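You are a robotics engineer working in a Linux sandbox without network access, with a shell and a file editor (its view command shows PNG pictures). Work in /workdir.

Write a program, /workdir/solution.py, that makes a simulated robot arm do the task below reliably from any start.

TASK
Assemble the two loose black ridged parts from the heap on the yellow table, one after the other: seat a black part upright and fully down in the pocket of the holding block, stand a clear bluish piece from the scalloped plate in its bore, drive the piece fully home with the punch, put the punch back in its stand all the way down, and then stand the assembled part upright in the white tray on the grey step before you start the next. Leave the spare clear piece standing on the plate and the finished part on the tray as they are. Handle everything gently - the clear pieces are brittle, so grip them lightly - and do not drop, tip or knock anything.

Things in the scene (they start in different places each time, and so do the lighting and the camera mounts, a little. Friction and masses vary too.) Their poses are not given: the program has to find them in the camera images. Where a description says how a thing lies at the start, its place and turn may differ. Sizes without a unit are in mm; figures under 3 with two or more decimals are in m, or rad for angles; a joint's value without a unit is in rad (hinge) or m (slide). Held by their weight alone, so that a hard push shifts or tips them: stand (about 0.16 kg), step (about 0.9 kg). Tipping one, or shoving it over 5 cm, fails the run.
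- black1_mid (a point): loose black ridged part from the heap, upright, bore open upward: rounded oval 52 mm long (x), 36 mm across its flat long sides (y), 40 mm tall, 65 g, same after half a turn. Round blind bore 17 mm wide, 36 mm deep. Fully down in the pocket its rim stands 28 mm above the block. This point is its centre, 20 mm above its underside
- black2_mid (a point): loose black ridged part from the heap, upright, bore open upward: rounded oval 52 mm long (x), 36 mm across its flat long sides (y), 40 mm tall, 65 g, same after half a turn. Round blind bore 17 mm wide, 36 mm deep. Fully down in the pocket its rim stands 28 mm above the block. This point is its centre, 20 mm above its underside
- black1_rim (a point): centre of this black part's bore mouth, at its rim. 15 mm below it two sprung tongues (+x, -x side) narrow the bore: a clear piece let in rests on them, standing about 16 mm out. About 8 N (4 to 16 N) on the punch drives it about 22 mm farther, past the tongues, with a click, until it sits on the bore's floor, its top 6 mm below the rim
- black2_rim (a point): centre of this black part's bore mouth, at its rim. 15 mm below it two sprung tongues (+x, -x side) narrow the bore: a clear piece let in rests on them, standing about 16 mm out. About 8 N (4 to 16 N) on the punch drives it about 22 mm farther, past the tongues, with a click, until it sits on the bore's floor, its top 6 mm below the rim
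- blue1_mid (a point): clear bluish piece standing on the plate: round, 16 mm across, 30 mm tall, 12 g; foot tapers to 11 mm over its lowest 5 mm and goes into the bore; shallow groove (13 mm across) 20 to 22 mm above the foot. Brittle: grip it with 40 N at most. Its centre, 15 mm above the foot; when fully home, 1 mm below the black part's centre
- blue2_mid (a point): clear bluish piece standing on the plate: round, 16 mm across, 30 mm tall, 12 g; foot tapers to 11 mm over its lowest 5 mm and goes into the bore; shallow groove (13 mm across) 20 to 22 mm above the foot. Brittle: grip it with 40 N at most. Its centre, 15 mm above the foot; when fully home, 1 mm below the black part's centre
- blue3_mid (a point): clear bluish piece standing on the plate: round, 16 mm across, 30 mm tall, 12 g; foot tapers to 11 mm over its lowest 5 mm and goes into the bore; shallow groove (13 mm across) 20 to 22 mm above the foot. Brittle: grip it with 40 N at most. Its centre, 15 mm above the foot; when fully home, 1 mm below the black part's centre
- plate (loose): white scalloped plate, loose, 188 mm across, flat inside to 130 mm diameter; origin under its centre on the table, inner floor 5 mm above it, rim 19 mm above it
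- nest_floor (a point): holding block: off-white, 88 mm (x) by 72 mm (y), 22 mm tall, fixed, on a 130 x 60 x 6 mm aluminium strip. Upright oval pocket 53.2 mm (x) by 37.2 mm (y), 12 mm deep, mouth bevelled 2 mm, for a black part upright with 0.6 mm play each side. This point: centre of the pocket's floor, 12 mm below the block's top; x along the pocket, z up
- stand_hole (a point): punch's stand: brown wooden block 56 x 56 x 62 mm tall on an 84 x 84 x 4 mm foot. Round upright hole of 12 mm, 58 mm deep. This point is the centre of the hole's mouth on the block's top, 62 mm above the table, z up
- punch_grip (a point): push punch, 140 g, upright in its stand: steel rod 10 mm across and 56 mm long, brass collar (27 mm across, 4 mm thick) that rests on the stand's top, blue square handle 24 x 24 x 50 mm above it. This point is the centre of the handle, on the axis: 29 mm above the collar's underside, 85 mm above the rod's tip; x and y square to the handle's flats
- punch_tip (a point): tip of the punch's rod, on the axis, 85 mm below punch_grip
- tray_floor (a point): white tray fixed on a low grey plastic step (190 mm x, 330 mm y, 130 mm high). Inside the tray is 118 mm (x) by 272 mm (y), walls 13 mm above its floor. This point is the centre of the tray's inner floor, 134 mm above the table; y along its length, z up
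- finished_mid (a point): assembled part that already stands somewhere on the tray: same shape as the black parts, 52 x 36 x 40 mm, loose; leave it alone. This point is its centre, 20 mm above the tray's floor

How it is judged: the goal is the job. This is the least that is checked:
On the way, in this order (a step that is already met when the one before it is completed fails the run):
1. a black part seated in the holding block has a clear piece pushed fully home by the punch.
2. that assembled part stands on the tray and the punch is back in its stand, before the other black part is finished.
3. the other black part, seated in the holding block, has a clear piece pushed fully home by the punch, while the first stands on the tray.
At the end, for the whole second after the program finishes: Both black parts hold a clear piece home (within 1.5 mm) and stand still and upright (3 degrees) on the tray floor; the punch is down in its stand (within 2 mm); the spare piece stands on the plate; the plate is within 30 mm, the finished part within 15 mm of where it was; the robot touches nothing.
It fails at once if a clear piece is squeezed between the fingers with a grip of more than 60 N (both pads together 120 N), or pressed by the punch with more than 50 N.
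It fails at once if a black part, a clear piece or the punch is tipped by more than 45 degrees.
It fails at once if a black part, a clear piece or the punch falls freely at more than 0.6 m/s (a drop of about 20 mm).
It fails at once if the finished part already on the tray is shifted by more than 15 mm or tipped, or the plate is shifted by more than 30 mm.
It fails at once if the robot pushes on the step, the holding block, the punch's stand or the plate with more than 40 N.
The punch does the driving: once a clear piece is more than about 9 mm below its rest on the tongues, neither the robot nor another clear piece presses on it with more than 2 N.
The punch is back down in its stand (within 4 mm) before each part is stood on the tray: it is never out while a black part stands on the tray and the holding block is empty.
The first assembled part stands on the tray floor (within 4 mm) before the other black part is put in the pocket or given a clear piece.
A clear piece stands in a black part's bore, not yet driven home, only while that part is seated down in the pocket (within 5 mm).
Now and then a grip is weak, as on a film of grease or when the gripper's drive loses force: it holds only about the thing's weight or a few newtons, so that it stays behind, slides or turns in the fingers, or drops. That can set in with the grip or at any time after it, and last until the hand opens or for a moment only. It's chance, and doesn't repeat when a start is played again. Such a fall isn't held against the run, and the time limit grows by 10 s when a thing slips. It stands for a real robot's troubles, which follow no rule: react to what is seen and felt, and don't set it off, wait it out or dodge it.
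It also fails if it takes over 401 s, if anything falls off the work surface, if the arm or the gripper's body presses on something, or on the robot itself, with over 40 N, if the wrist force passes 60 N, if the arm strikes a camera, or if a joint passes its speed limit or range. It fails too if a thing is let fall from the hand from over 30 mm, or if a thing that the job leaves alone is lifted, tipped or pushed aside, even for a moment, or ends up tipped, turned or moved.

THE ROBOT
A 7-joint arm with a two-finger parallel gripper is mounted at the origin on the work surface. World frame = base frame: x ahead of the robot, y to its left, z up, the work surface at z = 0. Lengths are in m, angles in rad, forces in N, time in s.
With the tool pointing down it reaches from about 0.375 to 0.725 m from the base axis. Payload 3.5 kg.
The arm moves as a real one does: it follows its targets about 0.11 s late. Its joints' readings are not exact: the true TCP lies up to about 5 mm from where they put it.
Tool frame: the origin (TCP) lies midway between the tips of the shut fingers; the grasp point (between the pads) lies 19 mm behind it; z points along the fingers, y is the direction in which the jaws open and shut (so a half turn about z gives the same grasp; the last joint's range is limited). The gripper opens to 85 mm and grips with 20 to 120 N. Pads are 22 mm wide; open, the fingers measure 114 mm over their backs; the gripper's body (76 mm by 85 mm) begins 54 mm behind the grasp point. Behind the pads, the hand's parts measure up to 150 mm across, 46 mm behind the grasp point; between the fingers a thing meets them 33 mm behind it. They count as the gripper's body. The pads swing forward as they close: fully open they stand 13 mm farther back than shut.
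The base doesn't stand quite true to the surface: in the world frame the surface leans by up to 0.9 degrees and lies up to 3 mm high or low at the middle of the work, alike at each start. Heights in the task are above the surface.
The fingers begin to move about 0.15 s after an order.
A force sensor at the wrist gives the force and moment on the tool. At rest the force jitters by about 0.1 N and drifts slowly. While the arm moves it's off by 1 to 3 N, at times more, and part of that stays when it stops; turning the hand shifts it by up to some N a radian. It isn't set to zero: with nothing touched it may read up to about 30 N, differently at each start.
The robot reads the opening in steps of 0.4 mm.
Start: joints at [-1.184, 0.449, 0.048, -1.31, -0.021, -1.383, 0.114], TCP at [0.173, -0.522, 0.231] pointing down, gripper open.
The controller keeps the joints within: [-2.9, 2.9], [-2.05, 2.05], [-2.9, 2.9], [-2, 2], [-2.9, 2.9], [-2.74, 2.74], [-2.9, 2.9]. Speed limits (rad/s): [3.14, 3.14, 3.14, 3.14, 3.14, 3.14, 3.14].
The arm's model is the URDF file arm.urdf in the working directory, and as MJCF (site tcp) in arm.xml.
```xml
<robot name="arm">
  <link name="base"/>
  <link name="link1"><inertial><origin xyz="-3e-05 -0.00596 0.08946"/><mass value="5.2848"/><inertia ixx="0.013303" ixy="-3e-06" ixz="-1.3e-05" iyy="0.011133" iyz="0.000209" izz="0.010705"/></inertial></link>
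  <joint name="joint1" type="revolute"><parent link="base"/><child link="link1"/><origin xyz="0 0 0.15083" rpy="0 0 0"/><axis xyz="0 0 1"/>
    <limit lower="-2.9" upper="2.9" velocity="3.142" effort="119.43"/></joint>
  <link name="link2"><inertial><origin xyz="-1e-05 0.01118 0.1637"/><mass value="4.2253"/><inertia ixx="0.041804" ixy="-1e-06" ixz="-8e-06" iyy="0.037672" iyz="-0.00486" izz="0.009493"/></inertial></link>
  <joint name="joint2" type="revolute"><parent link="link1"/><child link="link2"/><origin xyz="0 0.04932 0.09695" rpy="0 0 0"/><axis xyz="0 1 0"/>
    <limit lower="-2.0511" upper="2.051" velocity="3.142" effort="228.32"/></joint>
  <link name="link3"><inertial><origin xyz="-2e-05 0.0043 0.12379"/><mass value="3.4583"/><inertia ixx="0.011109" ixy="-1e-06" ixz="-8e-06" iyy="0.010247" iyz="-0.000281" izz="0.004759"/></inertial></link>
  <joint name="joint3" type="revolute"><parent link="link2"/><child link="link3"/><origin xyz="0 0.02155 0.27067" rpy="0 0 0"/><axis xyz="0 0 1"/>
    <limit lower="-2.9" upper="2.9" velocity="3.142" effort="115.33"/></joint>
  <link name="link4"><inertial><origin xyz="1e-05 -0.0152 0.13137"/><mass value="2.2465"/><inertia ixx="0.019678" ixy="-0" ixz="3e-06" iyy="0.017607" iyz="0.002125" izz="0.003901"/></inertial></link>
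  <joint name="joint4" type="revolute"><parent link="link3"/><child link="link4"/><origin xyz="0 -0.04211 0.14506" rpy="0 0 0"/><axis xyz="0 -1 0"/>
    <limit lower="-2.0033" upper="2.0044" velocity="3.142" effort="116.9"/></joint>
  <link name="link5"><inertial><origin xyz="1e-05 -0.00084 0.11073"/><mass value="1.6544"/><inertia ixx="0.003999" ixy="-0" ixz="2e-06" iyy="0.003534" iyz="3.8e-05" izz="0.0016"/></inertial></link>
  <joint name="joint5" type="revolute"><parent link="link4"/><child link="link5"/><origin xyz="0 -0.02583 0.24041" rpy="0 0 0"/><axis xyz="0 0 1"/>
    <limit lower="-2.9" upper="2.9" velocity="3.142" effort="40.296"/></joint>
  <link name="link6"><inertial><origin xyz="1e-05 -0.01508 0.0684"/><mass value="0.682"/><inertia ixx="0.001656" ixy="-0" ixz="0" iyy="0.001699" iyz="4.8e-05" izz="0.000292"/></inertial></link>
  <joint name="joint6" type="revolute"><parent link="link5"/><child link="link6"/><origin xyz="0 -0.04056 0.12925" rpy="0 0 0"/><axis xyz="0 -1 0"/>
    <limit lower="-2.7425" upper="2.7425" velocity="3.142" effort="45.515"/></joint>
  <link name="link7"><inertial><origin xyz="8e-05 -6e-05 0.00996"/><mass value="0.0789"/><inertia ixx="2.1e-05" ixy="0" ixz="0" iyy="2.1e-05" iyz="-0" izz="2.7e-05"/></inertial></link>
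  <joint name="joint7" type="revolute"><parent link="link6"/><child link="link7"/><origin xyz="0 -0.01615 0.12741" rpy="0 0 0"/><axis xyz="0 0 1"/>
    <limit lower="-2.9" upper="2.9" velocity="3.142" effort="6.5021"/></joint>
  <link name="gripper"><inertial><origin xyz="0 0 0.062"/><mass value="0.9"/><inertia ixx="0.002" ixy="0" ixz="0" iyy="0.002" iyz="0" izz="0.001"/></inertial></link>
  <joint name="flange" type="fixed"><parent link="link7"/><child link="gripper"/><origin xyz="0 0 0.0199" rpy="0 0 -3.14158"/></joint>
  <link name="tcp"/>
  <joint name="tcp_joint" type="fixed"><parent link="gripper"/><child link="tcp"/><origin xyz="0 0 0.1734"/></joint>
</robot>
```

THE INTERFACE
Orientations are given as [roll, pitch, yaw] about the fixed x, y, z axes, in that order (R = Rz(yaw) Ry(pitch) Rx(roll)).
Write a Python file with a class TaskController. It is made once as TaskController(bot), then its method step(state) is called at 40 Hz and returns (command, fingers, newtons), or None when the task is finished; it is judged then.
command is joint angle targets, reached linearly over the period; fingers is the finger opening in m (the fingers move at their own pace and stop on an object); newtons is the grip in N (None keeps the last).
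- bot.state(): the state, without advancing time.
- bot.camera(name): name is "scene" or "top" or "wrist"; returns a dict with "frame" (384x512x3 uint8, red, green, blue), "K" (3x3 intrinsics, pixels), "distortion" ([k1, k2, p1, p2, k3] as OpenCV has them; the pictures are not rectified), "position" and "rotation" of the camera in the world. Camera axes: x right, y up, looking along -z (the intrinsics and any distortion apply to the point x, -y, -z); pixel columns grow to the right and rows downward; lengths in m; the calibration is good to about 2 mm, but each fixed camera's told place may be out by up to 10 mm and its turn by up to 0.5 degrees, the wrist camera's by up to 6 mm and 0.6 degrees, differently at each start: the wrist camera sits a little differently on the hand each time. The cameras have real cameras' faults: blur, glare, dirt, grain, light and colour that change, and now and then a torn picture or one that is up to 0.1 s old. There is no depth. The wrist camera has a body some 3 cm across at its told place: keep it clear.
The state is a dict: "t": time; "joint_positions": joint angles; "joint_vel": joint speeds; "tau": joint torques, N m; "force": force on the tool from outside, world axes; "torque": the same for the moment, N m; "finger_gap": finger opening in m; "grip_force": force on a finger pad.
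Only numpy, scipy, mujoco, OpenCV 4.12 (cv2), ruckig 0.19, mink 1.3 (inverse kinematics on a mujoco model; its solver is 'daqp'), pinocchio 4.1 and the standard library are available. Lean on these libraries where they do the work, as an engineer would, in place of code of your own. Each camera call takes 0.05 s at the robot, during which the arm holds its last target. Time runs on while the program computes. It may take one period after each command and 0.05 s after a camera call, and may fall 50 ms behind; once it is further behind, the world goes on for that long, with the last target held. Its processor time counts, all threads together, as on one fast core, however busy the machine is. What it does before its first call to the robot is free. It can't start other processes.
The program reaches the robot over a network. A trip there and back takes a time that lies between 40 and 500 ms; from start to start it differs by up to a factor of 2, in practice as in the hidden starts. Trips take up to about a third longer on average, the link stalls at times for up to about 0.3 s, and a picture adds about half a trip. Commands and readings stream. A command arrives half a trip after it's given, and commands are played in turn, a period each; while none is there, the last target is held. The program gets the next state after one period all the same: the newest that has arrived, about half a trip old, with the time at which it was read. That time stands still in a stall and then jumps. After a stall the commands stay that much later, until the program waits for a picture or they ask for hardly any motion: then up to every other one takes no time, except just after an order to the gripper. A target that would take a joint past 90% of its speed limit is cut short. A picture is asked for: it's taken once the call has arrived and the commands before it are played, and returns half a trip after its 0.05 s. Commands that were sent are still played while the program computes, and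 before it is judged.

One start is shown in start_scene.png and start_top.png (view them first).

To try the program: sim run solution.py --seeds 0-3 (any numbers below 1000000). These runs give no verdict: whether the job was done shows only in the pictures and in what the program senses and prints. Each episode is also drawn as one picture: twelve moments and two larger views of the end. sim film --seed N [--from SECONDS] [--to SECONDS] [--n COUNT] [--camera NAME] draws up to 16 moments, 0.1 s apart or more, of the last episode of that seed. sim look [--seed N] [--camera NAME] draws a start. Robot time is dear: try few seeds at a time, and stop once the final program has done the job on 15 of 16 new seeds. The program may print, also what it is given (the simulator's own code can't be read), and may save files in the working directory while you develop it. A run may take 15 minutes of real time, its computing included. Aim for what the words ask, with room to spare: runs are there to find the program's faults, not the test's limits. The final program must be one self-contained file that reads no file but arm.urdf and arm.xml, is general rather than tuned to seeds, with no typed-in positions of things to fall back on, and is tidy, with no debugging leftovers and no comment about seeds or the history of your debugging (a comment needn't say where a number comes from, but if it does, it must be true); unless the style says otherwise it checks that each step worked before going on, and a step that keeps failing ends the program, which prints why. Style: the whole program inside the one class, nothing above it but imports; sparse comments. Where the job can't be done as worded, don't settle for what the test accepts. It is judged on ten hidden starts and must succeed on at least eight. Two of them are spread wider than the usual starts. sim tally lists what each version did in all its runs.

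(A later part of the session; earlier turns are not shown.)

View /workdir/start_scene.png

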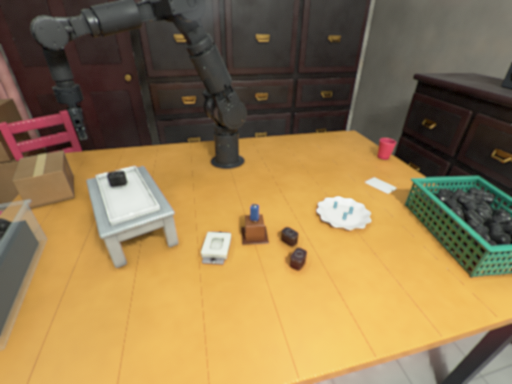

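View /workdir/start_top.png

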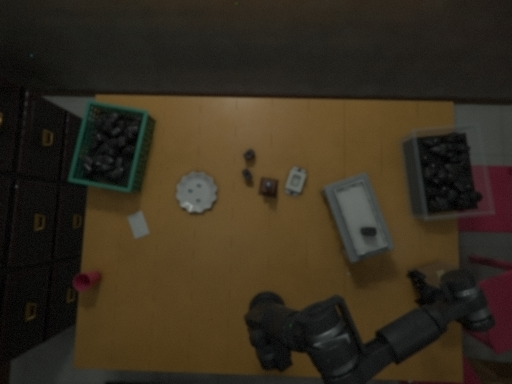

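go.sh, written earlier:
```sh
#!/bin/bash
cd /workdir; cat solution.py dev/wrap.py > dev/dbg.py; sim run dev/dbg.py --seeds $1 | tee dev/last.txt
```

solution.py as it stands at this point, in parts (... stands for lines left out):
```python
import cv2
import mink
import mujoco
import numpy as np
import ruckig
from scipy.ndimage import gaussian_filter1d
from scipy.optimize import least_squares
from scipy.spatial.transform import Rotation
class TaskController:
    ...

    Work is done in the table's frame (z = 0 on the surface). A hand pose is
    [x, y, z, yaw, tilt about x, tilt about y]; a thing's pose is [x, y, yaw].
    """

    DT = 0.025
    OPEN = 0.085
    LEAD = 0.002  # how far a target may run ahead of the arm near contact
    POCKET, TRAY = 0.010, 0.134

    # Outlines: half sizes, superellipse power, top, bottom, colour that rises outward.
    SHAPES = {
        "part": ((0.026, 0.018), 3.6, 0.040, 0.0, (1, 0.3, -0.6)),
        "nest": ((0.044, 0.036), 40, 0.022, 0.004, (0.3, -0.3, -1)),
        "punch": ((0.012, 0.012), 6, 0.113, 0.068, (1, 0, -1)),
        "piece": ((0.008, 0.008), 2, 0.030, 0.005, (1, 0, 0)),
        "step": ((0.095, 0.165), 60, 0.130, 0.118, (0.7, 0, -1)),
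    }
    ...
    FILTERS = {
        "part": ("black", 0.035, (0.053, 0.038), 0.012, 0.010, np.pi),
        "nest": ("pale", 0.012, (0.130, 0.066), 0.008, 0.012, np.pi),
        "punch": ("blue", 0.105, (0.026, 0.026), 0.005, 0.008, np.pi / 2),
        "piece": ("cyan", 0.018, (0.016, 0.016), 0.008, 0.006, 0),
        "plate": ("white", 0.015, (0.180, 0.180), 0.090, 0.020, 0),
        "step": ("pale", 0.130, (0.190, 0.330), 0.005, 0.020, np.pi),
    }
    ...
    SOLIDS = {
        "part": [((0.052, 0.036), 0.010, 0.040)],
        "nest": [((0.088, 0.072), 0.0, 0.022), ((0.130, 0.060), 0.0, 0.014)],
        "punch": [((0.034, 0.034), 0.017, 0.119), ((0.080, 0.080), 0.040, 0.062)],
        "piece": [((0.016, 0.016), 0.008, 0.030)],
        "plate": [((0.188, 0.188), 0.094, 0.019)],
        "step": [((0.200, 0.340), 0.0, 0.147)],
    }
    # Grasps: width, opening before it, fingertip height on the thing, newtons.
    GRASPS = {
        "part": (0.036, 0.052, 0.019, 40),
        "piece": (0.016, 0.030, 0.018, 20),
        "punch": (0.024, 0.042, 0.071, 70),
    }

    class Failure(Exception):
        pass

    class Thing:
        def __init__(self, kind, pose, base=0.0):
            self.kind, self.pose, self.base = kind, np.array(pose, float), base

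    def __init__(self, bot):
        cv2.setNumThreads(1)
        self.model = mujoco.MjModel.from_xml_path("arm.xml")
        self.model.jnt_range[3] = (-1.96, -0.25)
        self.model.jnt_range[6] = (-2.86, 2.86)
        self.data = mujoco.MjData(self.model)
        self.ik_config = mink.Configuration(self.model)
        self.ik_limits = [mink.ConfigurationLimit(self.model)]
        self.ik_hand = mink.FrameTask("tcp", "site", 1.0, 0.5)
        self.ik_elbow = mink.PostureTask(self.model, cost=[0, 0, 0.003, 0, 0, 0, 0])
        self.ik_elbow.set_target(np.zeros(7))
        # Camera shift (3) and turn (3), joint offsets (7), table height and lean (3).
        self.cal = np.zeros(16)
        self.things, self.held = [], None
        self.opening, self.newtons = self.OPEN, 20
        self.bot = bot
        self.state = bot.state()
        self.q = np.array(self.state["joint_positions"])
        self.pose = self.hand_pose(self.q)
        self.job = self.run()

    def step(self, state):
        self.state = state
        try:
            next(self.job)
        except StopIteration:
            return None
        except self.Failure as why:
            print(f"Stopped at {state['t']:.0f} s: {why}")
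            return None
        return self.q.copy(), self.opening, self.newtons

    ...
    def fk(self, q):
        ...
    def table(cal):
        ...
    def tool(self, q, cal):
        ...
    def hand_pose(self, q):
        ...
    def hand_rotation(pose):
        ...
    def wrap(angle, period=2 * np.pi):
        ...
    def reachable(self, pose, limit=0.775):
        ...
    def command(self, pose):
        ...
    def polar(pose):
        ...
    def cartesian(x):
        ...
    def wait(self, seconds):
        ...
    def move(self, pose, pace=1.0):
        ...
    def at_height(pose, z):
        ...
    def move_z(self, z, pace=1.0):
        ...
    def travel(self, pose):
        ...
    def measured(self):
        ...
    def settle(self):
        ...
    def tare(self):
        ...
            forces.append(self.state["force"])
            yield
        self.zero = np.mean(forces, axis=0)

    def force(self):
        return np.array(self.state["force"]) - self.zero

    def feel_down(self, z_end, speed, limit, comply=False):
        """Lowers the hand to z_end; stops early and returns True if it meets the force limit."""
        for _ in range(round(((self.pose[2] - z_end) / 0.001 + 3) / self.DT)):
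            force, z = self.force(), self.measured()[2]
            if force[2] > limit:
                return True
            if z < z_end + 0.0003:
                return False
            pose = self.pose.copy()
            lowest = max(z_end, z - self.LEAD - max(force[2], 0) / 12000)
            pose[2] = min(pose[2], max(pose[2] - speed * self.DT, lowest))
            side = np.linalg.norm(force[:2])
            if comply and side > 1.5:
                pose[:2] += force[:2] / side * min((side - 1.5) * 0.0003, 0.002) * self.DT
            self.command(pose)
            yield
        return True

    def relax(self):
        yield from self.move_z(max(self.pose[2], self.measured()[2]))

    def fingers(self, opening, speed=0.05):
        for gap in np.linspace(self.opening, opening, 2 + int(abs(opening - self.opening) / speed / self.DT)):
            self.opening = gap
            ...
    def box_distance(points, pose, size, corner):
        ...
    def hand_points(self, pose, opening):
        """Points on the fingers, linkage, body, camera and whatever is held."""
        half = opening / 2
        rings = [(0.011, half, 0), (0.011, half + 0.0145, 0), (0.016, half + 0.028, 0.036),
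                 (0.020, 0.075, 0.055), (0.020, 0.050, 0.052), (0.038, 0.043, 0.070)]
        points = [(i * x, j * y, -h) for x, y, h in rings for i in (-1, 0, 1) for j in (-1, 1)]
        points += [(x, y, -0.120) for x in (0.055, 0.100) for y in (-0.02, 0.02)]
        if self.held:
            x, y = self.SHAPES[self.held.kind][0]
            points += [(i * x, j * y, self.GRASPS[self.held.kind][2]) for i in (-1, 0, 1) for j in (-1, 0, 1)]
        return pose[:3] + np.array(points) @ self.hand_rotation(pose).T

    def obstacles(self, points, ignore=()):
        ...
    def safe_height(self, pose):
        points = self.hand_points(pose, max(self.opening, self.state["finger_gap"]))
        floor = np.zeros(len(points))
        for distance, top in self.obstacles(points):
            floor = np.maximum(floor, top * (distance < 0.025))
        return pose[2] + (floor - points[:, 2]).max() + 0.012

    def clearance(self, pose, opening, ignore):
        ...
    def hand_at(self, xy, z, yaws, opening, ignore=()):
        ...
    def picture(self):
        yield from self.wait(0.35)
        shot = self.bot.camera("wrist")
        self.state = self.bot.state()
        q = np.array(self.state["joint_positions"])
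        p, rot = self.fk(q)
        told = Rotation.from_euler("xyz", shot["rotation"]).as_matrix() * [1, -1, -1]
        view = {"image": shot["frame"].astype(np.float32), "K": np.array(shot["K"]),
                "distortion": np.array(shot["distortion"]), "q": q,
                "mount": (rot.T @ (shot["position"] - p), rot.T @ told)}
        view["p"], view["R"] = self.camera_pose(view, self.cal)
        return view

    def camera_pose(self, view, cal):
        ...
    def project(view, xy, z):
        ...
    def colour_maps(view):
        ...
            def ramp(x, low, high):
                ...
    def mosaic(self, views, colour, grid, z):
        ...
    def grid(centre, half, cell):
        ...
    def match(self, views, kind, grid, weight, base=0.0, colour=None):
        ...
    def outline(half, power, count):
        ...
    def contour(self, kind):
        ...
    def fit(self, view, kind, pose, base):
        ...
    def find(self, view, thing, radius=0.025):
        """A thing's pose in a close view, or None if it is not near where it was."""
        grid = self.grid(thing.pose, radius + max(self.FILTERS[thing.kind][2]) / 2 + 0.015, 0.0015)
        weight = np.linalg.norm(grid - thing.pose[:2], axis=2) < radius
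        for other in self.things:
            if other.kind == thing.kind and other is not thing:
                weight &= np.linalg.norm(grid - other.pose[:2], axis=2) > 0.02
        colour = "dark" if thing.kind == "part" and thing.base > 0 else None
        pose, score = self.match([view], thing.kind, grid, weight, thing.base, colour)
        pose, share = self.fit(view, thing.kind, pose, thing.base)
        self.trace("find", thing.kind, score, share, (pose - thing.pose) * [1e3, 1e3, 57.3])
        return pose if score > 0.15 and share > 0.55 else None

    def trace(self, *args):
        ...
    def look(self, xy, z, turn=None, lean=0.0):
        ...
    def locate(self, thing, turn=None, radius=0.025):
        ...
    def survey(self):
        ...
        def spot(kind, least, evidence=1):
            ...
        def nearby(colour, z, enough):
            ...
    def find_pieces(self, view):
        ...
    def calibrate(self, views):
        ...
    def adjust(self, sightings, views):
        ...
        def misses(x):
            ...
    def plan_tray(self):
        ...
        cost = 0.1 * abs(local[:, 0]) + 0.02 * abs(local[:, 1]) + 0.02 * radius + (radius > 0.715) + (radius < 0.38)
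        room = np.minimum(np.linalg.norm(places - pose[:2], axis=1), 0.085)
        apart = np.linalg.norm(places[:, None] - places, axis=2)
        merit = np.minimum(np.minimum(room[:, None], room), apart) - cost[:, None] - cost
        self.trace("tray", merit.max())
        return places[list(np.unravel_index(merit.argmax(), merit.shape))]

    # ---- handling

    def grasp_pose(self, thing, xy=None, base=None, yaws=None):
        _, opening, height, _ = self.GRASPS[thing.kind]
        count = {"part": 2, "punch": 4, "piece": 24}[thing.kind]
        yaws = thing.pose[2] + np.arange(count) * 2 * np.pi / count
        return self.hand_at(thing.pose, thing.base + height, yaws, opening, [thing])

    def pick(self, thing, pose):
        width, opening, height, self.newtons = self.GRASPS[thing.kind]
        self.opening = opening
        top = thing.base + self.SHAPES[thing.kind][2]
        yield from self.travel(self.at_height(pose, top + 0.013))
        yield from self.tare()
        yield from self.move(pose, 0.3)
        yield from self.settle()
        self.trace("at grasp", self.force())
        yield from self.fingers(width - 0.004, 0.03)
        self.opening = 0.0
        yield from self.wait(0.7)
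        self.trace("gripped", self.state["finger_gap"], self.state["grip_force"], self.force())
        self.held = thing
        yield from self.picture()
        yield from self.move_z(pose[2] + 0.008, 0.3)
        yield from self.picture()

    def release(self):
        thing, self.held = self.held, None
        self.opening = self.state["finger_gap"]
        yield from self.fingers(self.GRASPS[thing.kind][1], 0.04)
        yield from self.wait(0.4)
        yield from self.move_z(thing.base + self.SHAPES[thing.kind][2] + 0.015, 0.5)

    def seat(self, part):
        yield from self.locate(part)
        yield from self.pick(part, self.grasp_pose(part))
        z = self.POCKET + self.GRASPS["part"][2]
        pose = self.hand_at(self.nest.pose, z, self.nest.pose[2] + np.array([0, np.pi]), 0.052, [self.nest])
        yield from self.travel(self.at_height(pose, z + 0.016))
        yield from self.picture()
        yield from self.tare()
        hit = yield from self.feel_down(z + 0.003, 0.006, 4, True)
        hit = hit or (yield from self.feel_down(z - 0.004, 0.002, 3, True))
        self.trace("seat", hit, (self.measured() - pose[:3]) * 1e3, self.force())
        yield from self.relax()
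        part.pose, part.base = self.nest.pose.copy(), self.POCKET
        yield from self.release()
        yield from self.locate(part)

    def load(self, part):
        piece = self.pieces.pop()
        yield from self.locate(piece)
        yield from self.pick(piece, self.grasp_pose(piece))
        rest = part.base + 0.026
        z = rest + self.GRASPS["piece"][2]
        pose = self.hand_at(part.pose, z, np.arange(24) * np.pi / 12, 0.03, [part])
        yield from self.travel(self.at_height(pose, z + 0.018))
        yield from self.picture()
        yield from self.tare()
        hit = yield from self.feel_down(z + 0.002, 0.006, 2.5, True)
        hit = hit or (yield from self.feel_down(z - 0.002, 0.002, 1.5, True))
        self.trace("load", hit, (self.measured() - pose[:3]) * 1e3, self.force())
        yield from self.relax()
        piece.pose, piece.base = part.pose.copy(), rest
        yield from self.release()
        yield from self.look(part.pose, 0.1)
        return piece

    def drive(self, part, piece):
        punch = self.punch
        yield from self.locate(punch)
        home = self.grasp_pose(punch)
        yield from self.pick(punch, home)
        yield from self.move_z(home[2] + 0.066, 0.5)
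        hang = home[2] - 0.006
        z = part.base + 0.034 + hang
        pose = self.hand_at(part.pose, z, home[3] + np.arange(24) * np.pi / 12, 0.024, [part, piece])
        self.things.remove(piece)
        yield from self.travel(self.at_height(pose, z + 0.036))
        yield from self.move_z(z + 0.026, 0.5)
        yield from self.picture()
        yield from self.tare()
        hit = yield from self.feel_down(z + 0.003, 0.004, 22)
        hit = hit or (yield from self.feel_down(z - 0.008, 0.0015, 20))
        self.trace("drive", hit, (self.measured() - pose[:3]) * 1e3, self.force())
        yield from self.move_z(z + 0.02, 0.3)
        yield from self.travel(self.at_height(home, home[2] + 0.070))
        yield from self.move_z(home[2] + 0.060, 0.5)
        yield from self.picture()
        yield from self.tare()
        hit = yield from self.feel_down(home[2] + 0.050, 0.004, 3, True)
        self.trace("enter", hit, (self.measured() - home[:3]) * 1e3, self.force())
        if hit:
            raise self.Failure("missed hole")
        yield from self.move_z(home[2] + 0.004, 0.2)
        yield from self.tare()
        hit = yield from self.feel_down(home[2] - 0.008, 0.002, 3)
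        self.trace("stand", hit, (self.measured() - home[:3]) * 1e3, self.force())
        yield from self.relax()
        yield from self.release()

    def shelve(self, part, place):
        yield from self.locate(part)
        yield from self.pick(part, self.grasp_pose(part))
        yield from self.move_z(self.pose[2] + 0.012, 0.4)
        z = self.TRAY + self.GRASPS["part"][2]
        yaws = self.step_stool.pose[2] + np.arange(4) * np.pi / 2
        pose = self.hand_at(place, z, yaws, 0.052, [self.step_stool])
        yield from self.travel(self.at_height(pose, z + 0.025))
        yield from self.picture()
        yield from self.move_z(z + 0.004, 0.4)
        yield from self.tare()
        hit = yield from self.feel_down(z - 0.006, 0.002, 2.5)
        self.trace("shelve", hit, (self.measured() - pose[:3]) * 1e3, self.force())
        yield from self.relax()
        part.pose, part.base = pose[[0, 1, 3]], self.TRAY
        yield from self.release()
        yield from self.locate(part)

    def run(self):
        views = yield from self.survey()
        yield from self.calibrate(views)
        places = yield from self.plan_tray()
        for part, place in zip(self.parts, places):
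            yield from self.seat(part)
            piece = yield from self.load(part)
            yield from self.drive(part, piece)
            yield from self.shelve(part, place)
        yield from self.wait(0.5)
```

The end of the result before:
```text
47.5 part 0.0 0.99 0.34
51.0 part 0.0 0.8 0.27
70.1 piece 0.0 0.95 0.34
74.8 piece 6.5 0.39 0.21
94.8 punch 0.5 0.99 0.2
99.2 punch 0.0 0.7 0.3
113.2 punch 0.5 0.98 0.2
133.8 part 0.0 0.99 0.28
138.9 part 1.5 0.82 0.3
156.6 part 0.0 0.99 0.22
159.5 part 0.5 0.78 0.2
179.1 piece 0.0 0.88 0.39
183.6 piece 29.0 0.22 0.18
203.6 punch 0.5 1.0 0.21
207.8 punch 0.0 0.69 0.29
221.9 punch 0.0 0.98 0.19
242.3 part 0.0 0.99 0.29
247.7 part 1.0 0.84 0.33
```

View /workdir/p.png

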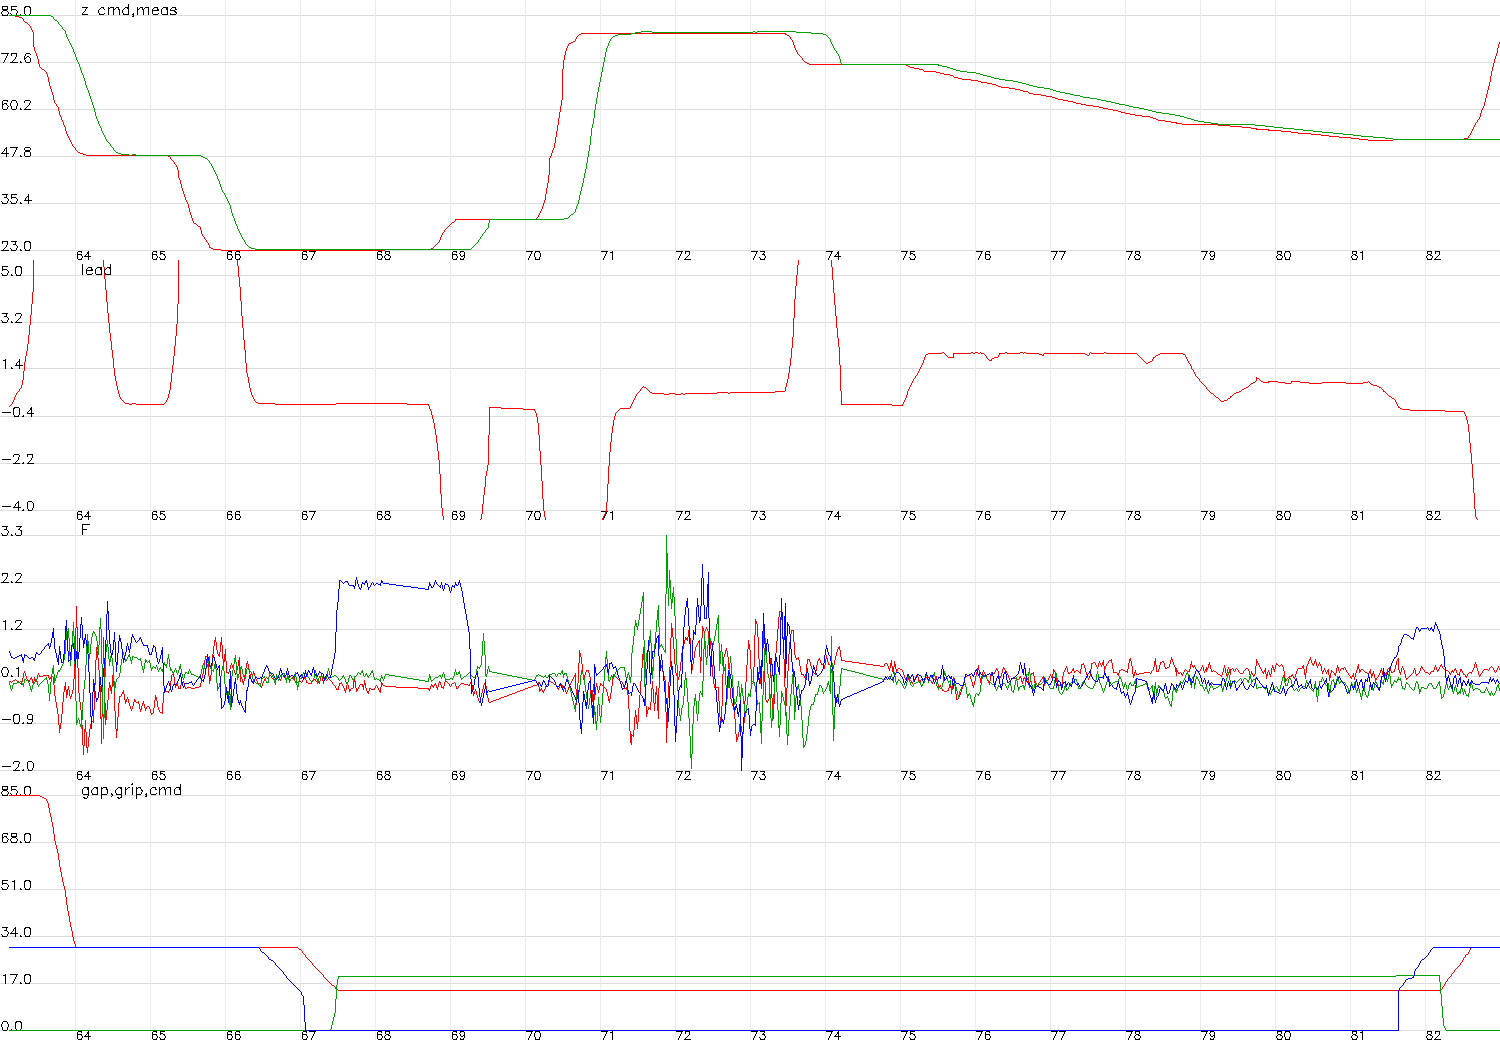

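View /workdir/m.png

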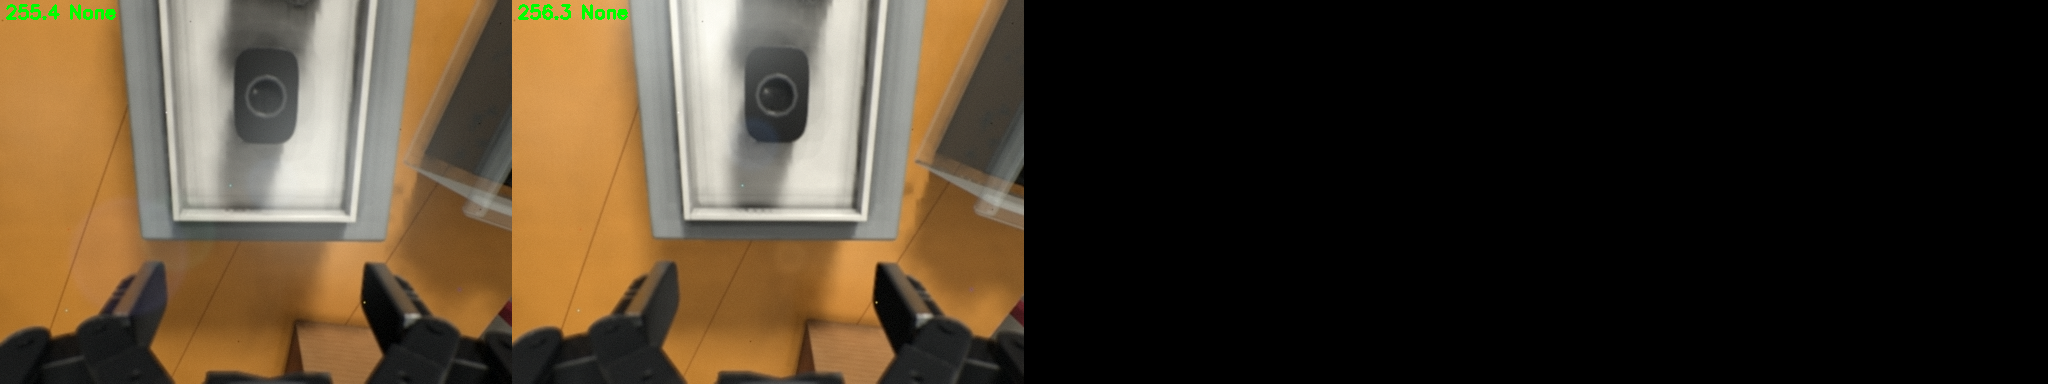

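```bash
cd /workdir; cp solution.py dev/v1.py; python - <<'E'
s=open('solution.py').read()
def rep(a,b,n=1):
    global s
    assert s.count(a)>=1,a
    s=s.replace(a,b)
def between(a,b,new):
    global s
    i=s.index(a); j=s.index(b,i) if b else len(s)
    s=s[:i]+new+s[j:]
rep('''        "part": (0.036, 0.052, 0.019, 40),
        "piece": (0.016, 0.030, 0.018, 20),
        "punch": (0.024, 0.042, 0.071, 70),''','''        "part": (0.036, 0.050, 0.019, 40),
        "piece": (0.016, 0.028, 0.018, 20),
        "punch": (0.024, 0.038, 0.071, 70),''')
rep('''    class Thing:''','''    class Setback(Exception):
        pass

    class Thing:''')
rep("self.things, self.held = [], None","self.things, self.held, self.lost_at = [], None, None")
rep('''        self.state = state
        try:''','''        self.state = state
        if self.held and self.lost_at is None and state["finger_gap"] < self.GRASPS[self.held.kind][0] - 0.006:
            self.lost_at = self.measured()
        try:''')
rep("LEAD = 0.002 ","LEAD = 0.0022 ")
between("    def feel_down(","    def relax(",'''    def feel_down(self, z_slow, z_end, limit, comply=True):
        """Lowers the hand to z_end, creeping below z_slow; returns True if the force limit stops it."""
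        for _ in range(round((max(self.pose[2] - z_end, 0) / 0.001 + 3) / self.DT)):
            force, z = self.force(), self.measured()[2]
            if force[2] > limit:
                return True
            if z < z_end + 0.0005 or self.lost_at is not None:
                return False
            pose = self.pose.copy()
            speed = 0.006 if pose[2] > z_slow and force[2] < 8 else 0.0018
            lowest = max(z_end, z - self.LEAD - max(force[2], 0) / 12000)
            pose[2] = min(pose[2], max(pose[2] - speed * self.DT, lowest))
            side = np.linalg.norm(force[:2])
            if comply and side > 1.5:
                pose[:2] += force[:2] / side * min((side - 1.5) * 0.0003, 0.002) * self.DT
            self.command(pose)
            yield
        return True

''')
rep('''self.GRASPS[self.held.kind][2]) for i in (-1, 0, 1) for j in (-1, 0, 1)]''','''self.hang) for i in (-1, 0, 1) for j in (-1, 0, 1)]''')
rep("(floor - points[:, 2]).max() + 0.012","(floor - points[:, 2]).max() + (0.016 if self.held else 0.011)")
rep('''        pose, share = self.fit(view, thing.kind, pose, thing.base)
        self.trace("find", thing.kind, score, share, (pose - thing.pose) * [1e3, 1e3, 57.3])
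        return pose if score > 0.15 and share > 0.55 else None''','''        fits = [self.fit(view, thing.kind, start, thing.base) for start in (pose, thing.pose)]
        pose, share = fits[int(fits[1][1] > fits[0][1] + 0.05)]
        self.trace("find", thing.kind, score, fits[0][1], fits[1][1], (pose - thing.pose) * [1e3, 1e3, 57.3])
        return pose if score > 0.15 and share > 0.55 else None''')
rep('''        yield from self.wait(0.35)
        shot''','''        yield from self.wait(0.3)
        shot''')
between("    # ---- handling",None,'''    # ---- handling

    def top_face(self, view, hangs):
        """The held thing's top as it would look hanging so far below the fingertips, normalised."""
        kind = self.held.kind
        image = cv2.GaussianBlur(view["image"], (0, 0), 1.0)
        image -= cv2.GaussianBlur(image, (0, 0), 5)
        half = {"part": (0.015, 0.013), "punch": (0.013, 0.009), "piece": (0.012, 0.004)}[kind]
        p, rot = self.tool(view["q"], self.cal)
        xy = p[:2] + self.grid((0, 0), half, 0.0005).reshape(-1, 2) @ rot[:2, :2].T
        top = p[2] + self.SHAPES[kind][2] - hangs
        u, v, _ = self.project(view, np.tile(xy, (len(hangs), 1, 1)), top[:, None])
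        faces = cv2.remap(image, u, v, cv2.INTER_LINEAR)
        faces = (faces - faces.mean(axis=1, keepdims=True)).reshape(len(hangs), -1)
        return faces / (np.linalg.norm(faces, axis=1, keepdims=True) + 1e-6)

    def check_held(self):
        if self.lost_at is not None:
            raise self.Setback(f"the {self.held.kind} slipped out of the fingers")

    def watch_slide(self):
        """Looks at the held thing; returns how far it slid down, or None if that cannot be made out."""
        for _ in range(2):
            view = yield from self.picture()
            self.check_held()
            hangs = self.GRASPS[self.held.kind][2] + np.arange(-0.02, 0.04, 0.00025)
            likeness = self.top_face(view, hangs) @ self.face
            slide = hangs[likeness.argmax()] - self.hang
            self.trace("slide", self.held.kind, slide * 1e3, likeness.max(), self.state["grip_force"])
            if likeness.max() > 0.45:
                self.hang += slide
                return slide
        return None

    def grip(self, thing):
        width, _, self.hang, self.newtons = self.GRASPS[thing.kind]
        yield from self.fingers(width - 0.004, 0.04)
        self.opening = 0.0
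        for _ in range(60):
            if self.state["grip_force"] > 0.7 * self.newtons:
                break
            yield
        self.held = thing
        self.face = self.top_face((yield from self.picture()), np.array([self.hang]))[0]
        self.trace("gripped", thing.kind, self.state["finger_gap"], self.state["grip_force"], self.force())
        return abs(self.state["finger_gap"] - width) < 0.004 and self.state["grip_force"] > 0.5 * self.newtons

    def comes_along(self):
        """Lifts a little to see that the thing follows; if not, sets it down again."""
        z = self.pose[2]
        yield from self.move_z(z + 0.005, 0.3)
        slide = yield from self.watch_slide()
        if slide is not None and abs(slide) < 0.0012 and self.state["grip_force"] > 0.5 * self.newtons:
            return True
        yield from self.tare()
        yield from self.feel_down(z + 0.005, z, 2.5)
        yield from self.relax()
        return False

    def let_go(self, opening):
        self.held = self.lost_at = None
        self.opening = min(self.state["finger_gap"], opening)
        yield from self.fingers(opening, 0.04)
        for _ in range(80):
            if self.state["finger_gap"] > opening - 0.003:
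                return
            yield
        raise self.Failure("the fingers do not open")

    def release(self):
        thing = self.held
        yield from self.let_go(self.GRASPS[thing.kind][1])
        yield from self.move_z(max(self.pose[2], thing.base + self.SHAPES[thing.kind][2] + 0.016), 0.6)

    def pick(self, thing):
        """Grasps a thing just located and lifts it clear of its support; returns the hand's pose there."""
        _, opening, height, _ = self.GRASPS[thing.kind]
        count = {"part": 2, "punch": 4, "piece": 24}[thing.kind]
        yaws = thing.pose[2] + np.arange(count) * 2 * np.pi / count
        pose = self.hand_at(thing.pose, thing.base + height, yaws, opening, [thing])
        self.trace("clearance", thing.kind, self.clearance(pose, opening, [thing]))
        self.opening = opening
        yield from self.travel(self.at_height(pose, thing.base + self.SHAPES[thing.kind][2] + 0.012))
        yield from self.tare()
        yield from self.move(pose, 0.3)
        if (yield from self.grip(thing)) and (yield from self.comes_along()):
            return pose
        yield from self.release()
        raise self.Setback(f"the grip on the {thing.kind} did not hold")

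    def carry(self, pose, mouth):
        """Brings the held thing to hang just over the height mouth."""
        yield from self.travel(self.at_height(pose, mouth + self.hang + 0.017))
        self.check_held()
        seen = self.held.kind != "piece" and (yield from self.watch_slide()) is not None
        yield from self.move_z(mouth + self.hang + (0.003 if seen else 0.007), 0.4)
        yield from self.tare()
        self.check_held()

    def insert(self, floor, depth, limit, deepest=None):
        """Feels the held thing down into an opening, trying beside it if it lands on the rim."""
        aim = self.pose.copy()
        across = self.hand_rotation(aim)[:2, :2]
        for offset in ((0, 0), (1.5, 0), (-1.5, 0), (3, 0), (-3, 0), (0, 1.3), (0, -1.3), (4.5, 0), (-4.5, 0)):
            yield from self.move(np.r_[aim[:2] + across @ offset * 0.001, self.pose[2:]], 0.2)
            z = floor + self.hang
            hit = yield from self.feel_down(z + 0.0015, deepest or z - 0.004, limit)
            short = self.measured()[2] - z
            self.trace("insert", self.held.kind, offset, hit, short * 1e3, (self.pose - aim)[:2] * 1e3, self.force())
            yield from self.relax()
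            self.check_held()
            if not hit or short < depth:
                return
            yield from self.move_z(max(self.pose[2], z + depth) + 0.003, 0.2)
            yield from self.tare()
        raise self.Failure(f"the {self.held.kind} does not go in")

    def recover(self):
        """Finds a thing that fell from the fingers, if it has stayed upright."""
        thing, where = self.held, self.lost_at
        self.held = self.lost_at = None
        yield from self.move_z(self.pose[2] + 0.04)
        self.things.remove(thing)
        view = yield from self.look(where, max(0.15, self.pose[2]))
        self.things.append(thing)
        supports = {"part": (0, self.POCKET, 0.022, self.TRAY), "piece": (0, 0.005, 0.022, 0.035), "punch": (0,)}
        found = []
        for base in supports[thing.kind]:
            thing.pose, thing.base = np.r_[where[:2], thing.pose[2]], base
            pose = self.find(view, thing, 0.06)
            if pose is not None:
                found.append((abs(base - self.support(pose, thing)), base, pose))
        if not found:
            raise self.Failure(f"the {thing.kind} fell and does not stand upright")
        _, _, thing.pose = min(found, key=lambda f: f[0])
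        thing.base = self.support(thing.pose, thing)
        yield from self.locate(thing)

    def support(self, pose, thing):
        """The height of whatever a thing at this place stands on."""
        def within(other, size, corner=0.0):
            return self.box_distance(pose[:2], other.pose, size, corner) < 0

        if thing.kind == "punch":
            return 0.0
        if within(self.nest, (0.006, 0.006)):
            return self.POCKET if thing.kind == "part" else self.POCKET + 0.025
        if within(self.nest, (0.088, 0.072)):
            return 0.022
        if within(self.step_stool, (0.190, 0.330)):
            return self.TRAY
        return 0.005 if within(self.plate, (0.13, 0.13), 0.065) else 0.0

    # ---- the job

    def in_pocket(self, part):
        turn = self.wrap(part.pose[2] - self.nest.pose[2], np.pi)
        return np.linalg.norm(part.pose[:2] - self.nest.pose[:2]) < 0.0018 and abs(turn) < 0.07

    def seat(self, part):
        yield from self.locate(part)
        if self.in_pocket(part):
            return
        yield from self.pick(part)
        yaws = self.nest.pose[2] + np.array([0, np.pi])
        pose = self.hand_at(self.nest.pose, self.POCKET + self.hang, yaws, self.GRASPS["part"][1], [self.nest])
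        yield from self.carry(pose, 0.022)
        yield from self.insert(self.POCKET, 0.003, 3)
        part.pose, part.base = self.nest.pose.copy(), self.POCKET
        yield from self.release()
        yield from self.locate(part)
        if not self.in_pocket(part):
            part.base = 0.020
            raise self.Setback("the part is not down in the pocket")

    def blueness(self, view, part):
        """How much bluer the bore's mouth is than the face round it."""
        grid = self.grid(part.pose, 0.017, 0.001)
        u, v, _ = self.project(view, grid, part.base + 0.048)
        r, g, b = cv2.split(cv2.remap(view["image"], u, v, cv2.INTER_LINEAR))
        radius = np.linalg.norm(grid - part.pose[:2], axis=2)
        tint = (g + b - 2 * r) / (g + b + 20)
        blue = np.median(tint[radius < 0.006]) - np.median(tint[(radius > 0.012) & (radius < 0.016)])
        self.trace("blueness", blue)
        return blue

    def load(self, part, piece):
        rim, rest = part.base + 0.040, part.base + 0.025
        if np.linalg.norm(piece.pose[:2] - part.pose[:2]) > 0.004:
            yield from self.locate(piece)
            yield from self.pick(piece)
            yaws = self.pose[3] + np.arange(12) * np.pi / 6
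            yield from self.carry(self.hand_at(part.pose, rest + self.hang, yaws, 0.028, [part]), rim)
            yield from self.insert(rest, 0.009, 1.5, rim + 0.002)
            piece.pose, piece.base = part.pose.copy(), rest
            yield from self.release()
        for turn in (None, 0.8, -0.8):
            if self.blueness((yield from self.look(part.pose, 0.1, turn)), part) > 0.06:
                return
        raise self.Failure("no clear piece is to be seen in the bore")

    def press(self, part, piece):
        """Drives the piece down until it stands on the bore's floor, and lifts the punch off it."""
        home = part.base + 0.034 - 0.006
        for _ in range(4):
            z = home + self.hang
            hit = yield from self.feel_down(z + 0.002, z - 0.010, 20, comply=False)
            stop = self.measured()[2]
            yield from self.move_z(stop, 0.3)
            yield from self.watch_slide()
            short = stop - self.hang - home
            self.trace("press", hit, short * 1e3, self.hang * 1e3)
            if hit and short < 0.002:
                self.things.remove(piece)
                return
            yield from self.move_z(stop + 0.002, 0.3)
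            yield from self.tare()
        raise self.Failure("the piece does not go home")

    def lift_off(self, tip):
        """Lifts the punch off the piece, gripping it afresh if it stays behind."""
        width, _, height, _ = self.GRASPS["punch"]
        for _ in range(4):
            if (yield from self.comes_along()):
                return
            yield from self.let_go(width + 0.008)
            yield from self.move_z(tip - 0.006 + height, 0.5)
            yield from self.grip(self.punch)
        raise self.Failure("the punch cannot be gripped firmly")

    def drive(self, part, piece):
        if piece not in self.things:
            yield from self.locate(self.punch)
            return
        yield from self.locate(self.punch)
        stand = yield from self.pick(self.punch)
        yield from self.move_z(0.062 - 0.006 + self.hang + 0.010, 0.5)
        yaws = stand[3] + np.arange(12) * np.pi / 6
        pose = self.hand_at(part.pose, part.base + 0.028 + self.hang, yaws, 0.024, [part, piece])
        yield from self.carry(pose, piece.base + 0.030 - 0.006)
        yield from self.press(part, piece)
        yield from self.lift_off(part.base + 0.034)
        yield from self.move_z(part.base + 0.040 + self.hang + 0.004, 0.5)
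        yield from self.carry(stand, 0.062 - 0.006)
        slack = max(self.hang - stand[2], 0) + 0.008
        yield from self.insert(0.056 - slack - 0.002, 0.0, 3, 0.056 + self.hang - slack)
        yield from self.move_z(self.hang + 0.005, 0.2)
        yield from self.tare()
        hit = yield from self.feel_down(self.hang + 0.0015, self.hang - 0.007, 3)
        self.trace("stand", hit, (self.measured() - stand[:3]) * 1e3, self.force())
        yield from self.relax()
        self.check_held()
        if self.pose[2] - self.hang > 0.003:
            raise self.Failure("the punch does not go down in its stand")
        yield from self.release()

    def on_tray(self, part):
        return part.base == self.TRAY and self.box_distance(part.pose[:2], self.step_stool.pose, (0.118, 0.272), 0) < -0.03

    def shelve(self, part, place):
        view = yield from self.locate(part)
        self.blueness(view, part)
        if self.on_tray(part):
            return
        yield from self.pick(part)
        yield from self.move_z(self.pose[2] + 0.012, 0.4)
        yaws = self.step_stool.pose[2] + np.arange(4) * np.pi / 2
        pose = self.hand_at(place, self.TRAY + self.hang, yaws, self.GRASPS["part"][1], [self.step_stool])
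        yield from self.carry(pose, self.TRAY + 0.002)
        yield from self.insert(self.TRAY, 0.006, 2.5)
        part.pose, part.base = pose[[0, 1, 3]], self.TRAY
        yield from self.release()
        yield from self.locate(part)
        if not self.on_tray(part):
            raise self.Setback("the part does not stand on the tray's floor")

    def persist(self, action, *args):
        for _ in range(5):
            try:
                return (yield from action(*args))
            except self.Setback as why:
                print(f"{self.state['t']:.0f} s: {why}")
                self.trace("SETBACK", why)
                if self.held:
                    yield from self.recover()
        raise self.Failure(f"the step '{action.__name__}' keeps failing")

    def run(self):
        views = yield from self.survey()
        yield from self.calibrate(views)
        places = yield from self.plan_tray()
        for part, piece, place in zip(self.parts, self.pieces, places):
            yield from self.persist(self.seat, part)
            yield from self.persist(self.load, part, piece)
            yield from self.persist(self.drive, part, piece)
            yield from self.persist(self.shelve, part, place)
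        print(f"Done at {self.state['t']:.0f} s")
''')
open('solution.py','w').write(s)
E
rm data/r_3241.txt; time dev/go.sh 0,1,3,4
```

```text
seed 0: ran (257.54 s, 3.01 s of it while the program computed)
  peaks (forces smoothed over 0.04 s; joint_speed as a share of its limit): {'wrist_N': 23.54, 'joint_speed': 0.69}
  printed:
    id 43373
    154 s: the grip on the part did not hold
    Done at 256 s
seed 1: ran (253.58 s, 3.61 s of it while the program computed)
  peaks (forces smoothed over 0.04 s; joint_speed as a share of its limit): {'wrist_N': 24.15, 'joint_speed': 0.67}
  printed:
    id 12462
    193 s: the grip on the punch did not hold
    Done at 252 s
seed 3: ran (261.98 s, 3.35 s of it while the program computed)
  peaks (forces smoothed over 0.04 s; joint_speed as a share of its limit): {'wrist_N': 26.36, 'joint_speed': 0.7}
  printed:
    id 39376
    Done at 260 s
seed 4: ran (176.75 s, 2.91 s of it while the program computed)
  peaks (forces smoothed over 0.04 s; joint_speed as a share of its limit): {'wrist_N': 24.08, 'joint_speed': 0.79}
  printed:
    Traceback (most recent call last):
      File "/workdir/dev/dbg.py", line 955, in step
        try: r=super().step(st)
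               ~~~~~~~~~~~~^^^^
      File "/workdir/dev/dbg.py", line 92, in step
        next(self.job)
        ~~~~^^^^^^^^^^
      File "/workdir/dev/dbg.py", line 927, in run
        yield from self.persist(self.load, part, piece)
      File "/workdir/dev/dbg.py", line 913, in persist
        return (yield from action(*args))
                ^^^^^^^^^^^^^^^^^^^^^^^^
      File "/workdir/dev/dbg.py", line 826, in load
        yield from self.carry(self.hand_at(part.pose, rest + self.hang, yaws, 0.028, [part]), rim)
      File "/workdir/dev/dbg.py", line 729, in carry
        yield from self.move_z(mouth + self.hang + (0.003 if seen else 0.007), 0.4)
      File "/workdir/dev/dbg.py", line 189, in move_z
        yield from self.move(self.at_height(self.pose, z), pace)
      File "/workdir/dev/dbg.py", line 179, in move
        ruckig.Ruckig(6).calculate(plan, path)
        ~~~~~~~~~~~~~~~~~~~~~~~~~~^^^^^^^^^^^^
    ruckig.RuckigError: 
    [ruckig] error in step 1, dof: 2 input: 
    inp.synchronization = Synchronization.Phase
    inp.current_position = [0.4722814677374829, -0.05326943899031286, 0.08600000000000005, -0.2617993877991504, 0, 0]
    inp.current_velocity = [0, 0, 0, 0, 0, 0]
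    inp.current_acceleration = [0, 0, 0, 0, 0, 0]
    inp.target_position = [0.4722814677374829, -0.05326943899031286, 0.07600000000000003, -0.2617993877991504, 0, 0]
    inp.target_velocity = [0, 0, 0, 0, 0, 0]
    inp.target_acceleration = [0, 0, 0, 0, 0, 0]
    inp.max_velocity = [0.08800000000000001, 0.28, 0.1, 0.6400000000000001, 0.24, 0.24]
    inp.max_acceleration = [0.28, 0.5599999999999999, 0.3200000000000001, 1.6, 0.8, 0.8]
    inp.max_jerk = [2.24, 4.48, 2.56, 12.8, 6.4, 6.4]
    inp.max_position = [inf, inf, inf, inf, inf, inf]
    inp.min_position = [-inf, -inf, -inf, -inf, -inf, -inf]
    
    id 98028
    122 s: the grip on the part did not hold
    Traceback (most recent call last):
      File "/workdir/dev/dbg.py", line 955, in step
        try: r=super().step(st)
               ~~~~~~~~~~~~^^^^
      File "/workdir/dev/dbg.py", line 92, in step
        next(self.job)
        ~~~~^^^^^^^^^^
      File "/workdir/dev/dbg.py", line 927, in run
        yield from self.persist(self.load, part, piece)
      File "/workdir/dev/dbg.py", line 913, in persist
        return (yield from action(*args))
                ^^^^^^^^^^^^^^^^^^^^^^^^
      File "/workdir/dev/dbg.py", line 826, in load
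        yield from self.carry(self.hand_at(part.pose, rest + self.hang, yaws, 0.028, [part]), rim)
      File "/workdir/dev/dbg.py", line 729, in carry
        yield from self.move_z(mouth + self.hang + (0.003 if seen else 0.007), 0.4)
      File "/workdir/dev/dbg.py", line 189, in move_z
        yield from self.move(self.at_height(self.pose, z), pace)
      File "/workdir/dev/dbg.py", line 179, in move
        ruckig.Ruckig(6).calculate(plan, path)
        ~~~~~~~~~~~~~~~~~~~~~~~~~~^^^^^^^^^^^^
    ruckig.RuckigError: 
    [ruckig] error in step 1, dof: 2 input: 
    inp.synchronization = Synchronization.Phase
    inp.current_position = [0.4722814677374829, -0.05326943899031286, 0.08600000000000005, -0.2617993877991504, 0, 0]
    inp.current_velocity = [0, 0, 0, 0, 0, 0]
    inp.current_acceleration = [0, 0, 0, 0, 0, 0]
    inp.target_position = [0.4722814677374829, -0.05326943899031286, 0.07600000000000003, -0.2617993877991504, 0, 0]
    inp.target_velocity = [0, 0, 0, 0, 0, 0]
    inp.target_acceleration = [0, 0, 0, 0, 0, 0]
    inp.max_velocity = [0.08800000000000001, 0.28, 0.1, 0.6400000000000001, 0.24, 0.24]
    inp.max_acceleration = [0.28, 0.5599999999999999, 0.3200000000000001, 1.6, 0.8, 0.8]
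    inp.max_jerk = [2.24, 4.48, 2.56, 12.8, 6.4, 6.4]
    inp.max_position = [inf, inf, inf, inf, inf, inf]
    inp.min_position = [-inf, -inf, -inf, -inf, -inf, -inf]
    
seed 0 drawn, picture: /workdir/pics/film_16_0.png
seed 1 drawn, picture: /workdir/pics/film_16_1.png
seed 3 drawn, picture: /workdir/pics/film_16_3.png
seed 4 drawn, picture: /workdir/pics/film_16_4.png
4 run

real	7m25.864s
user	0m0.035s
sys	0m0.018s
```

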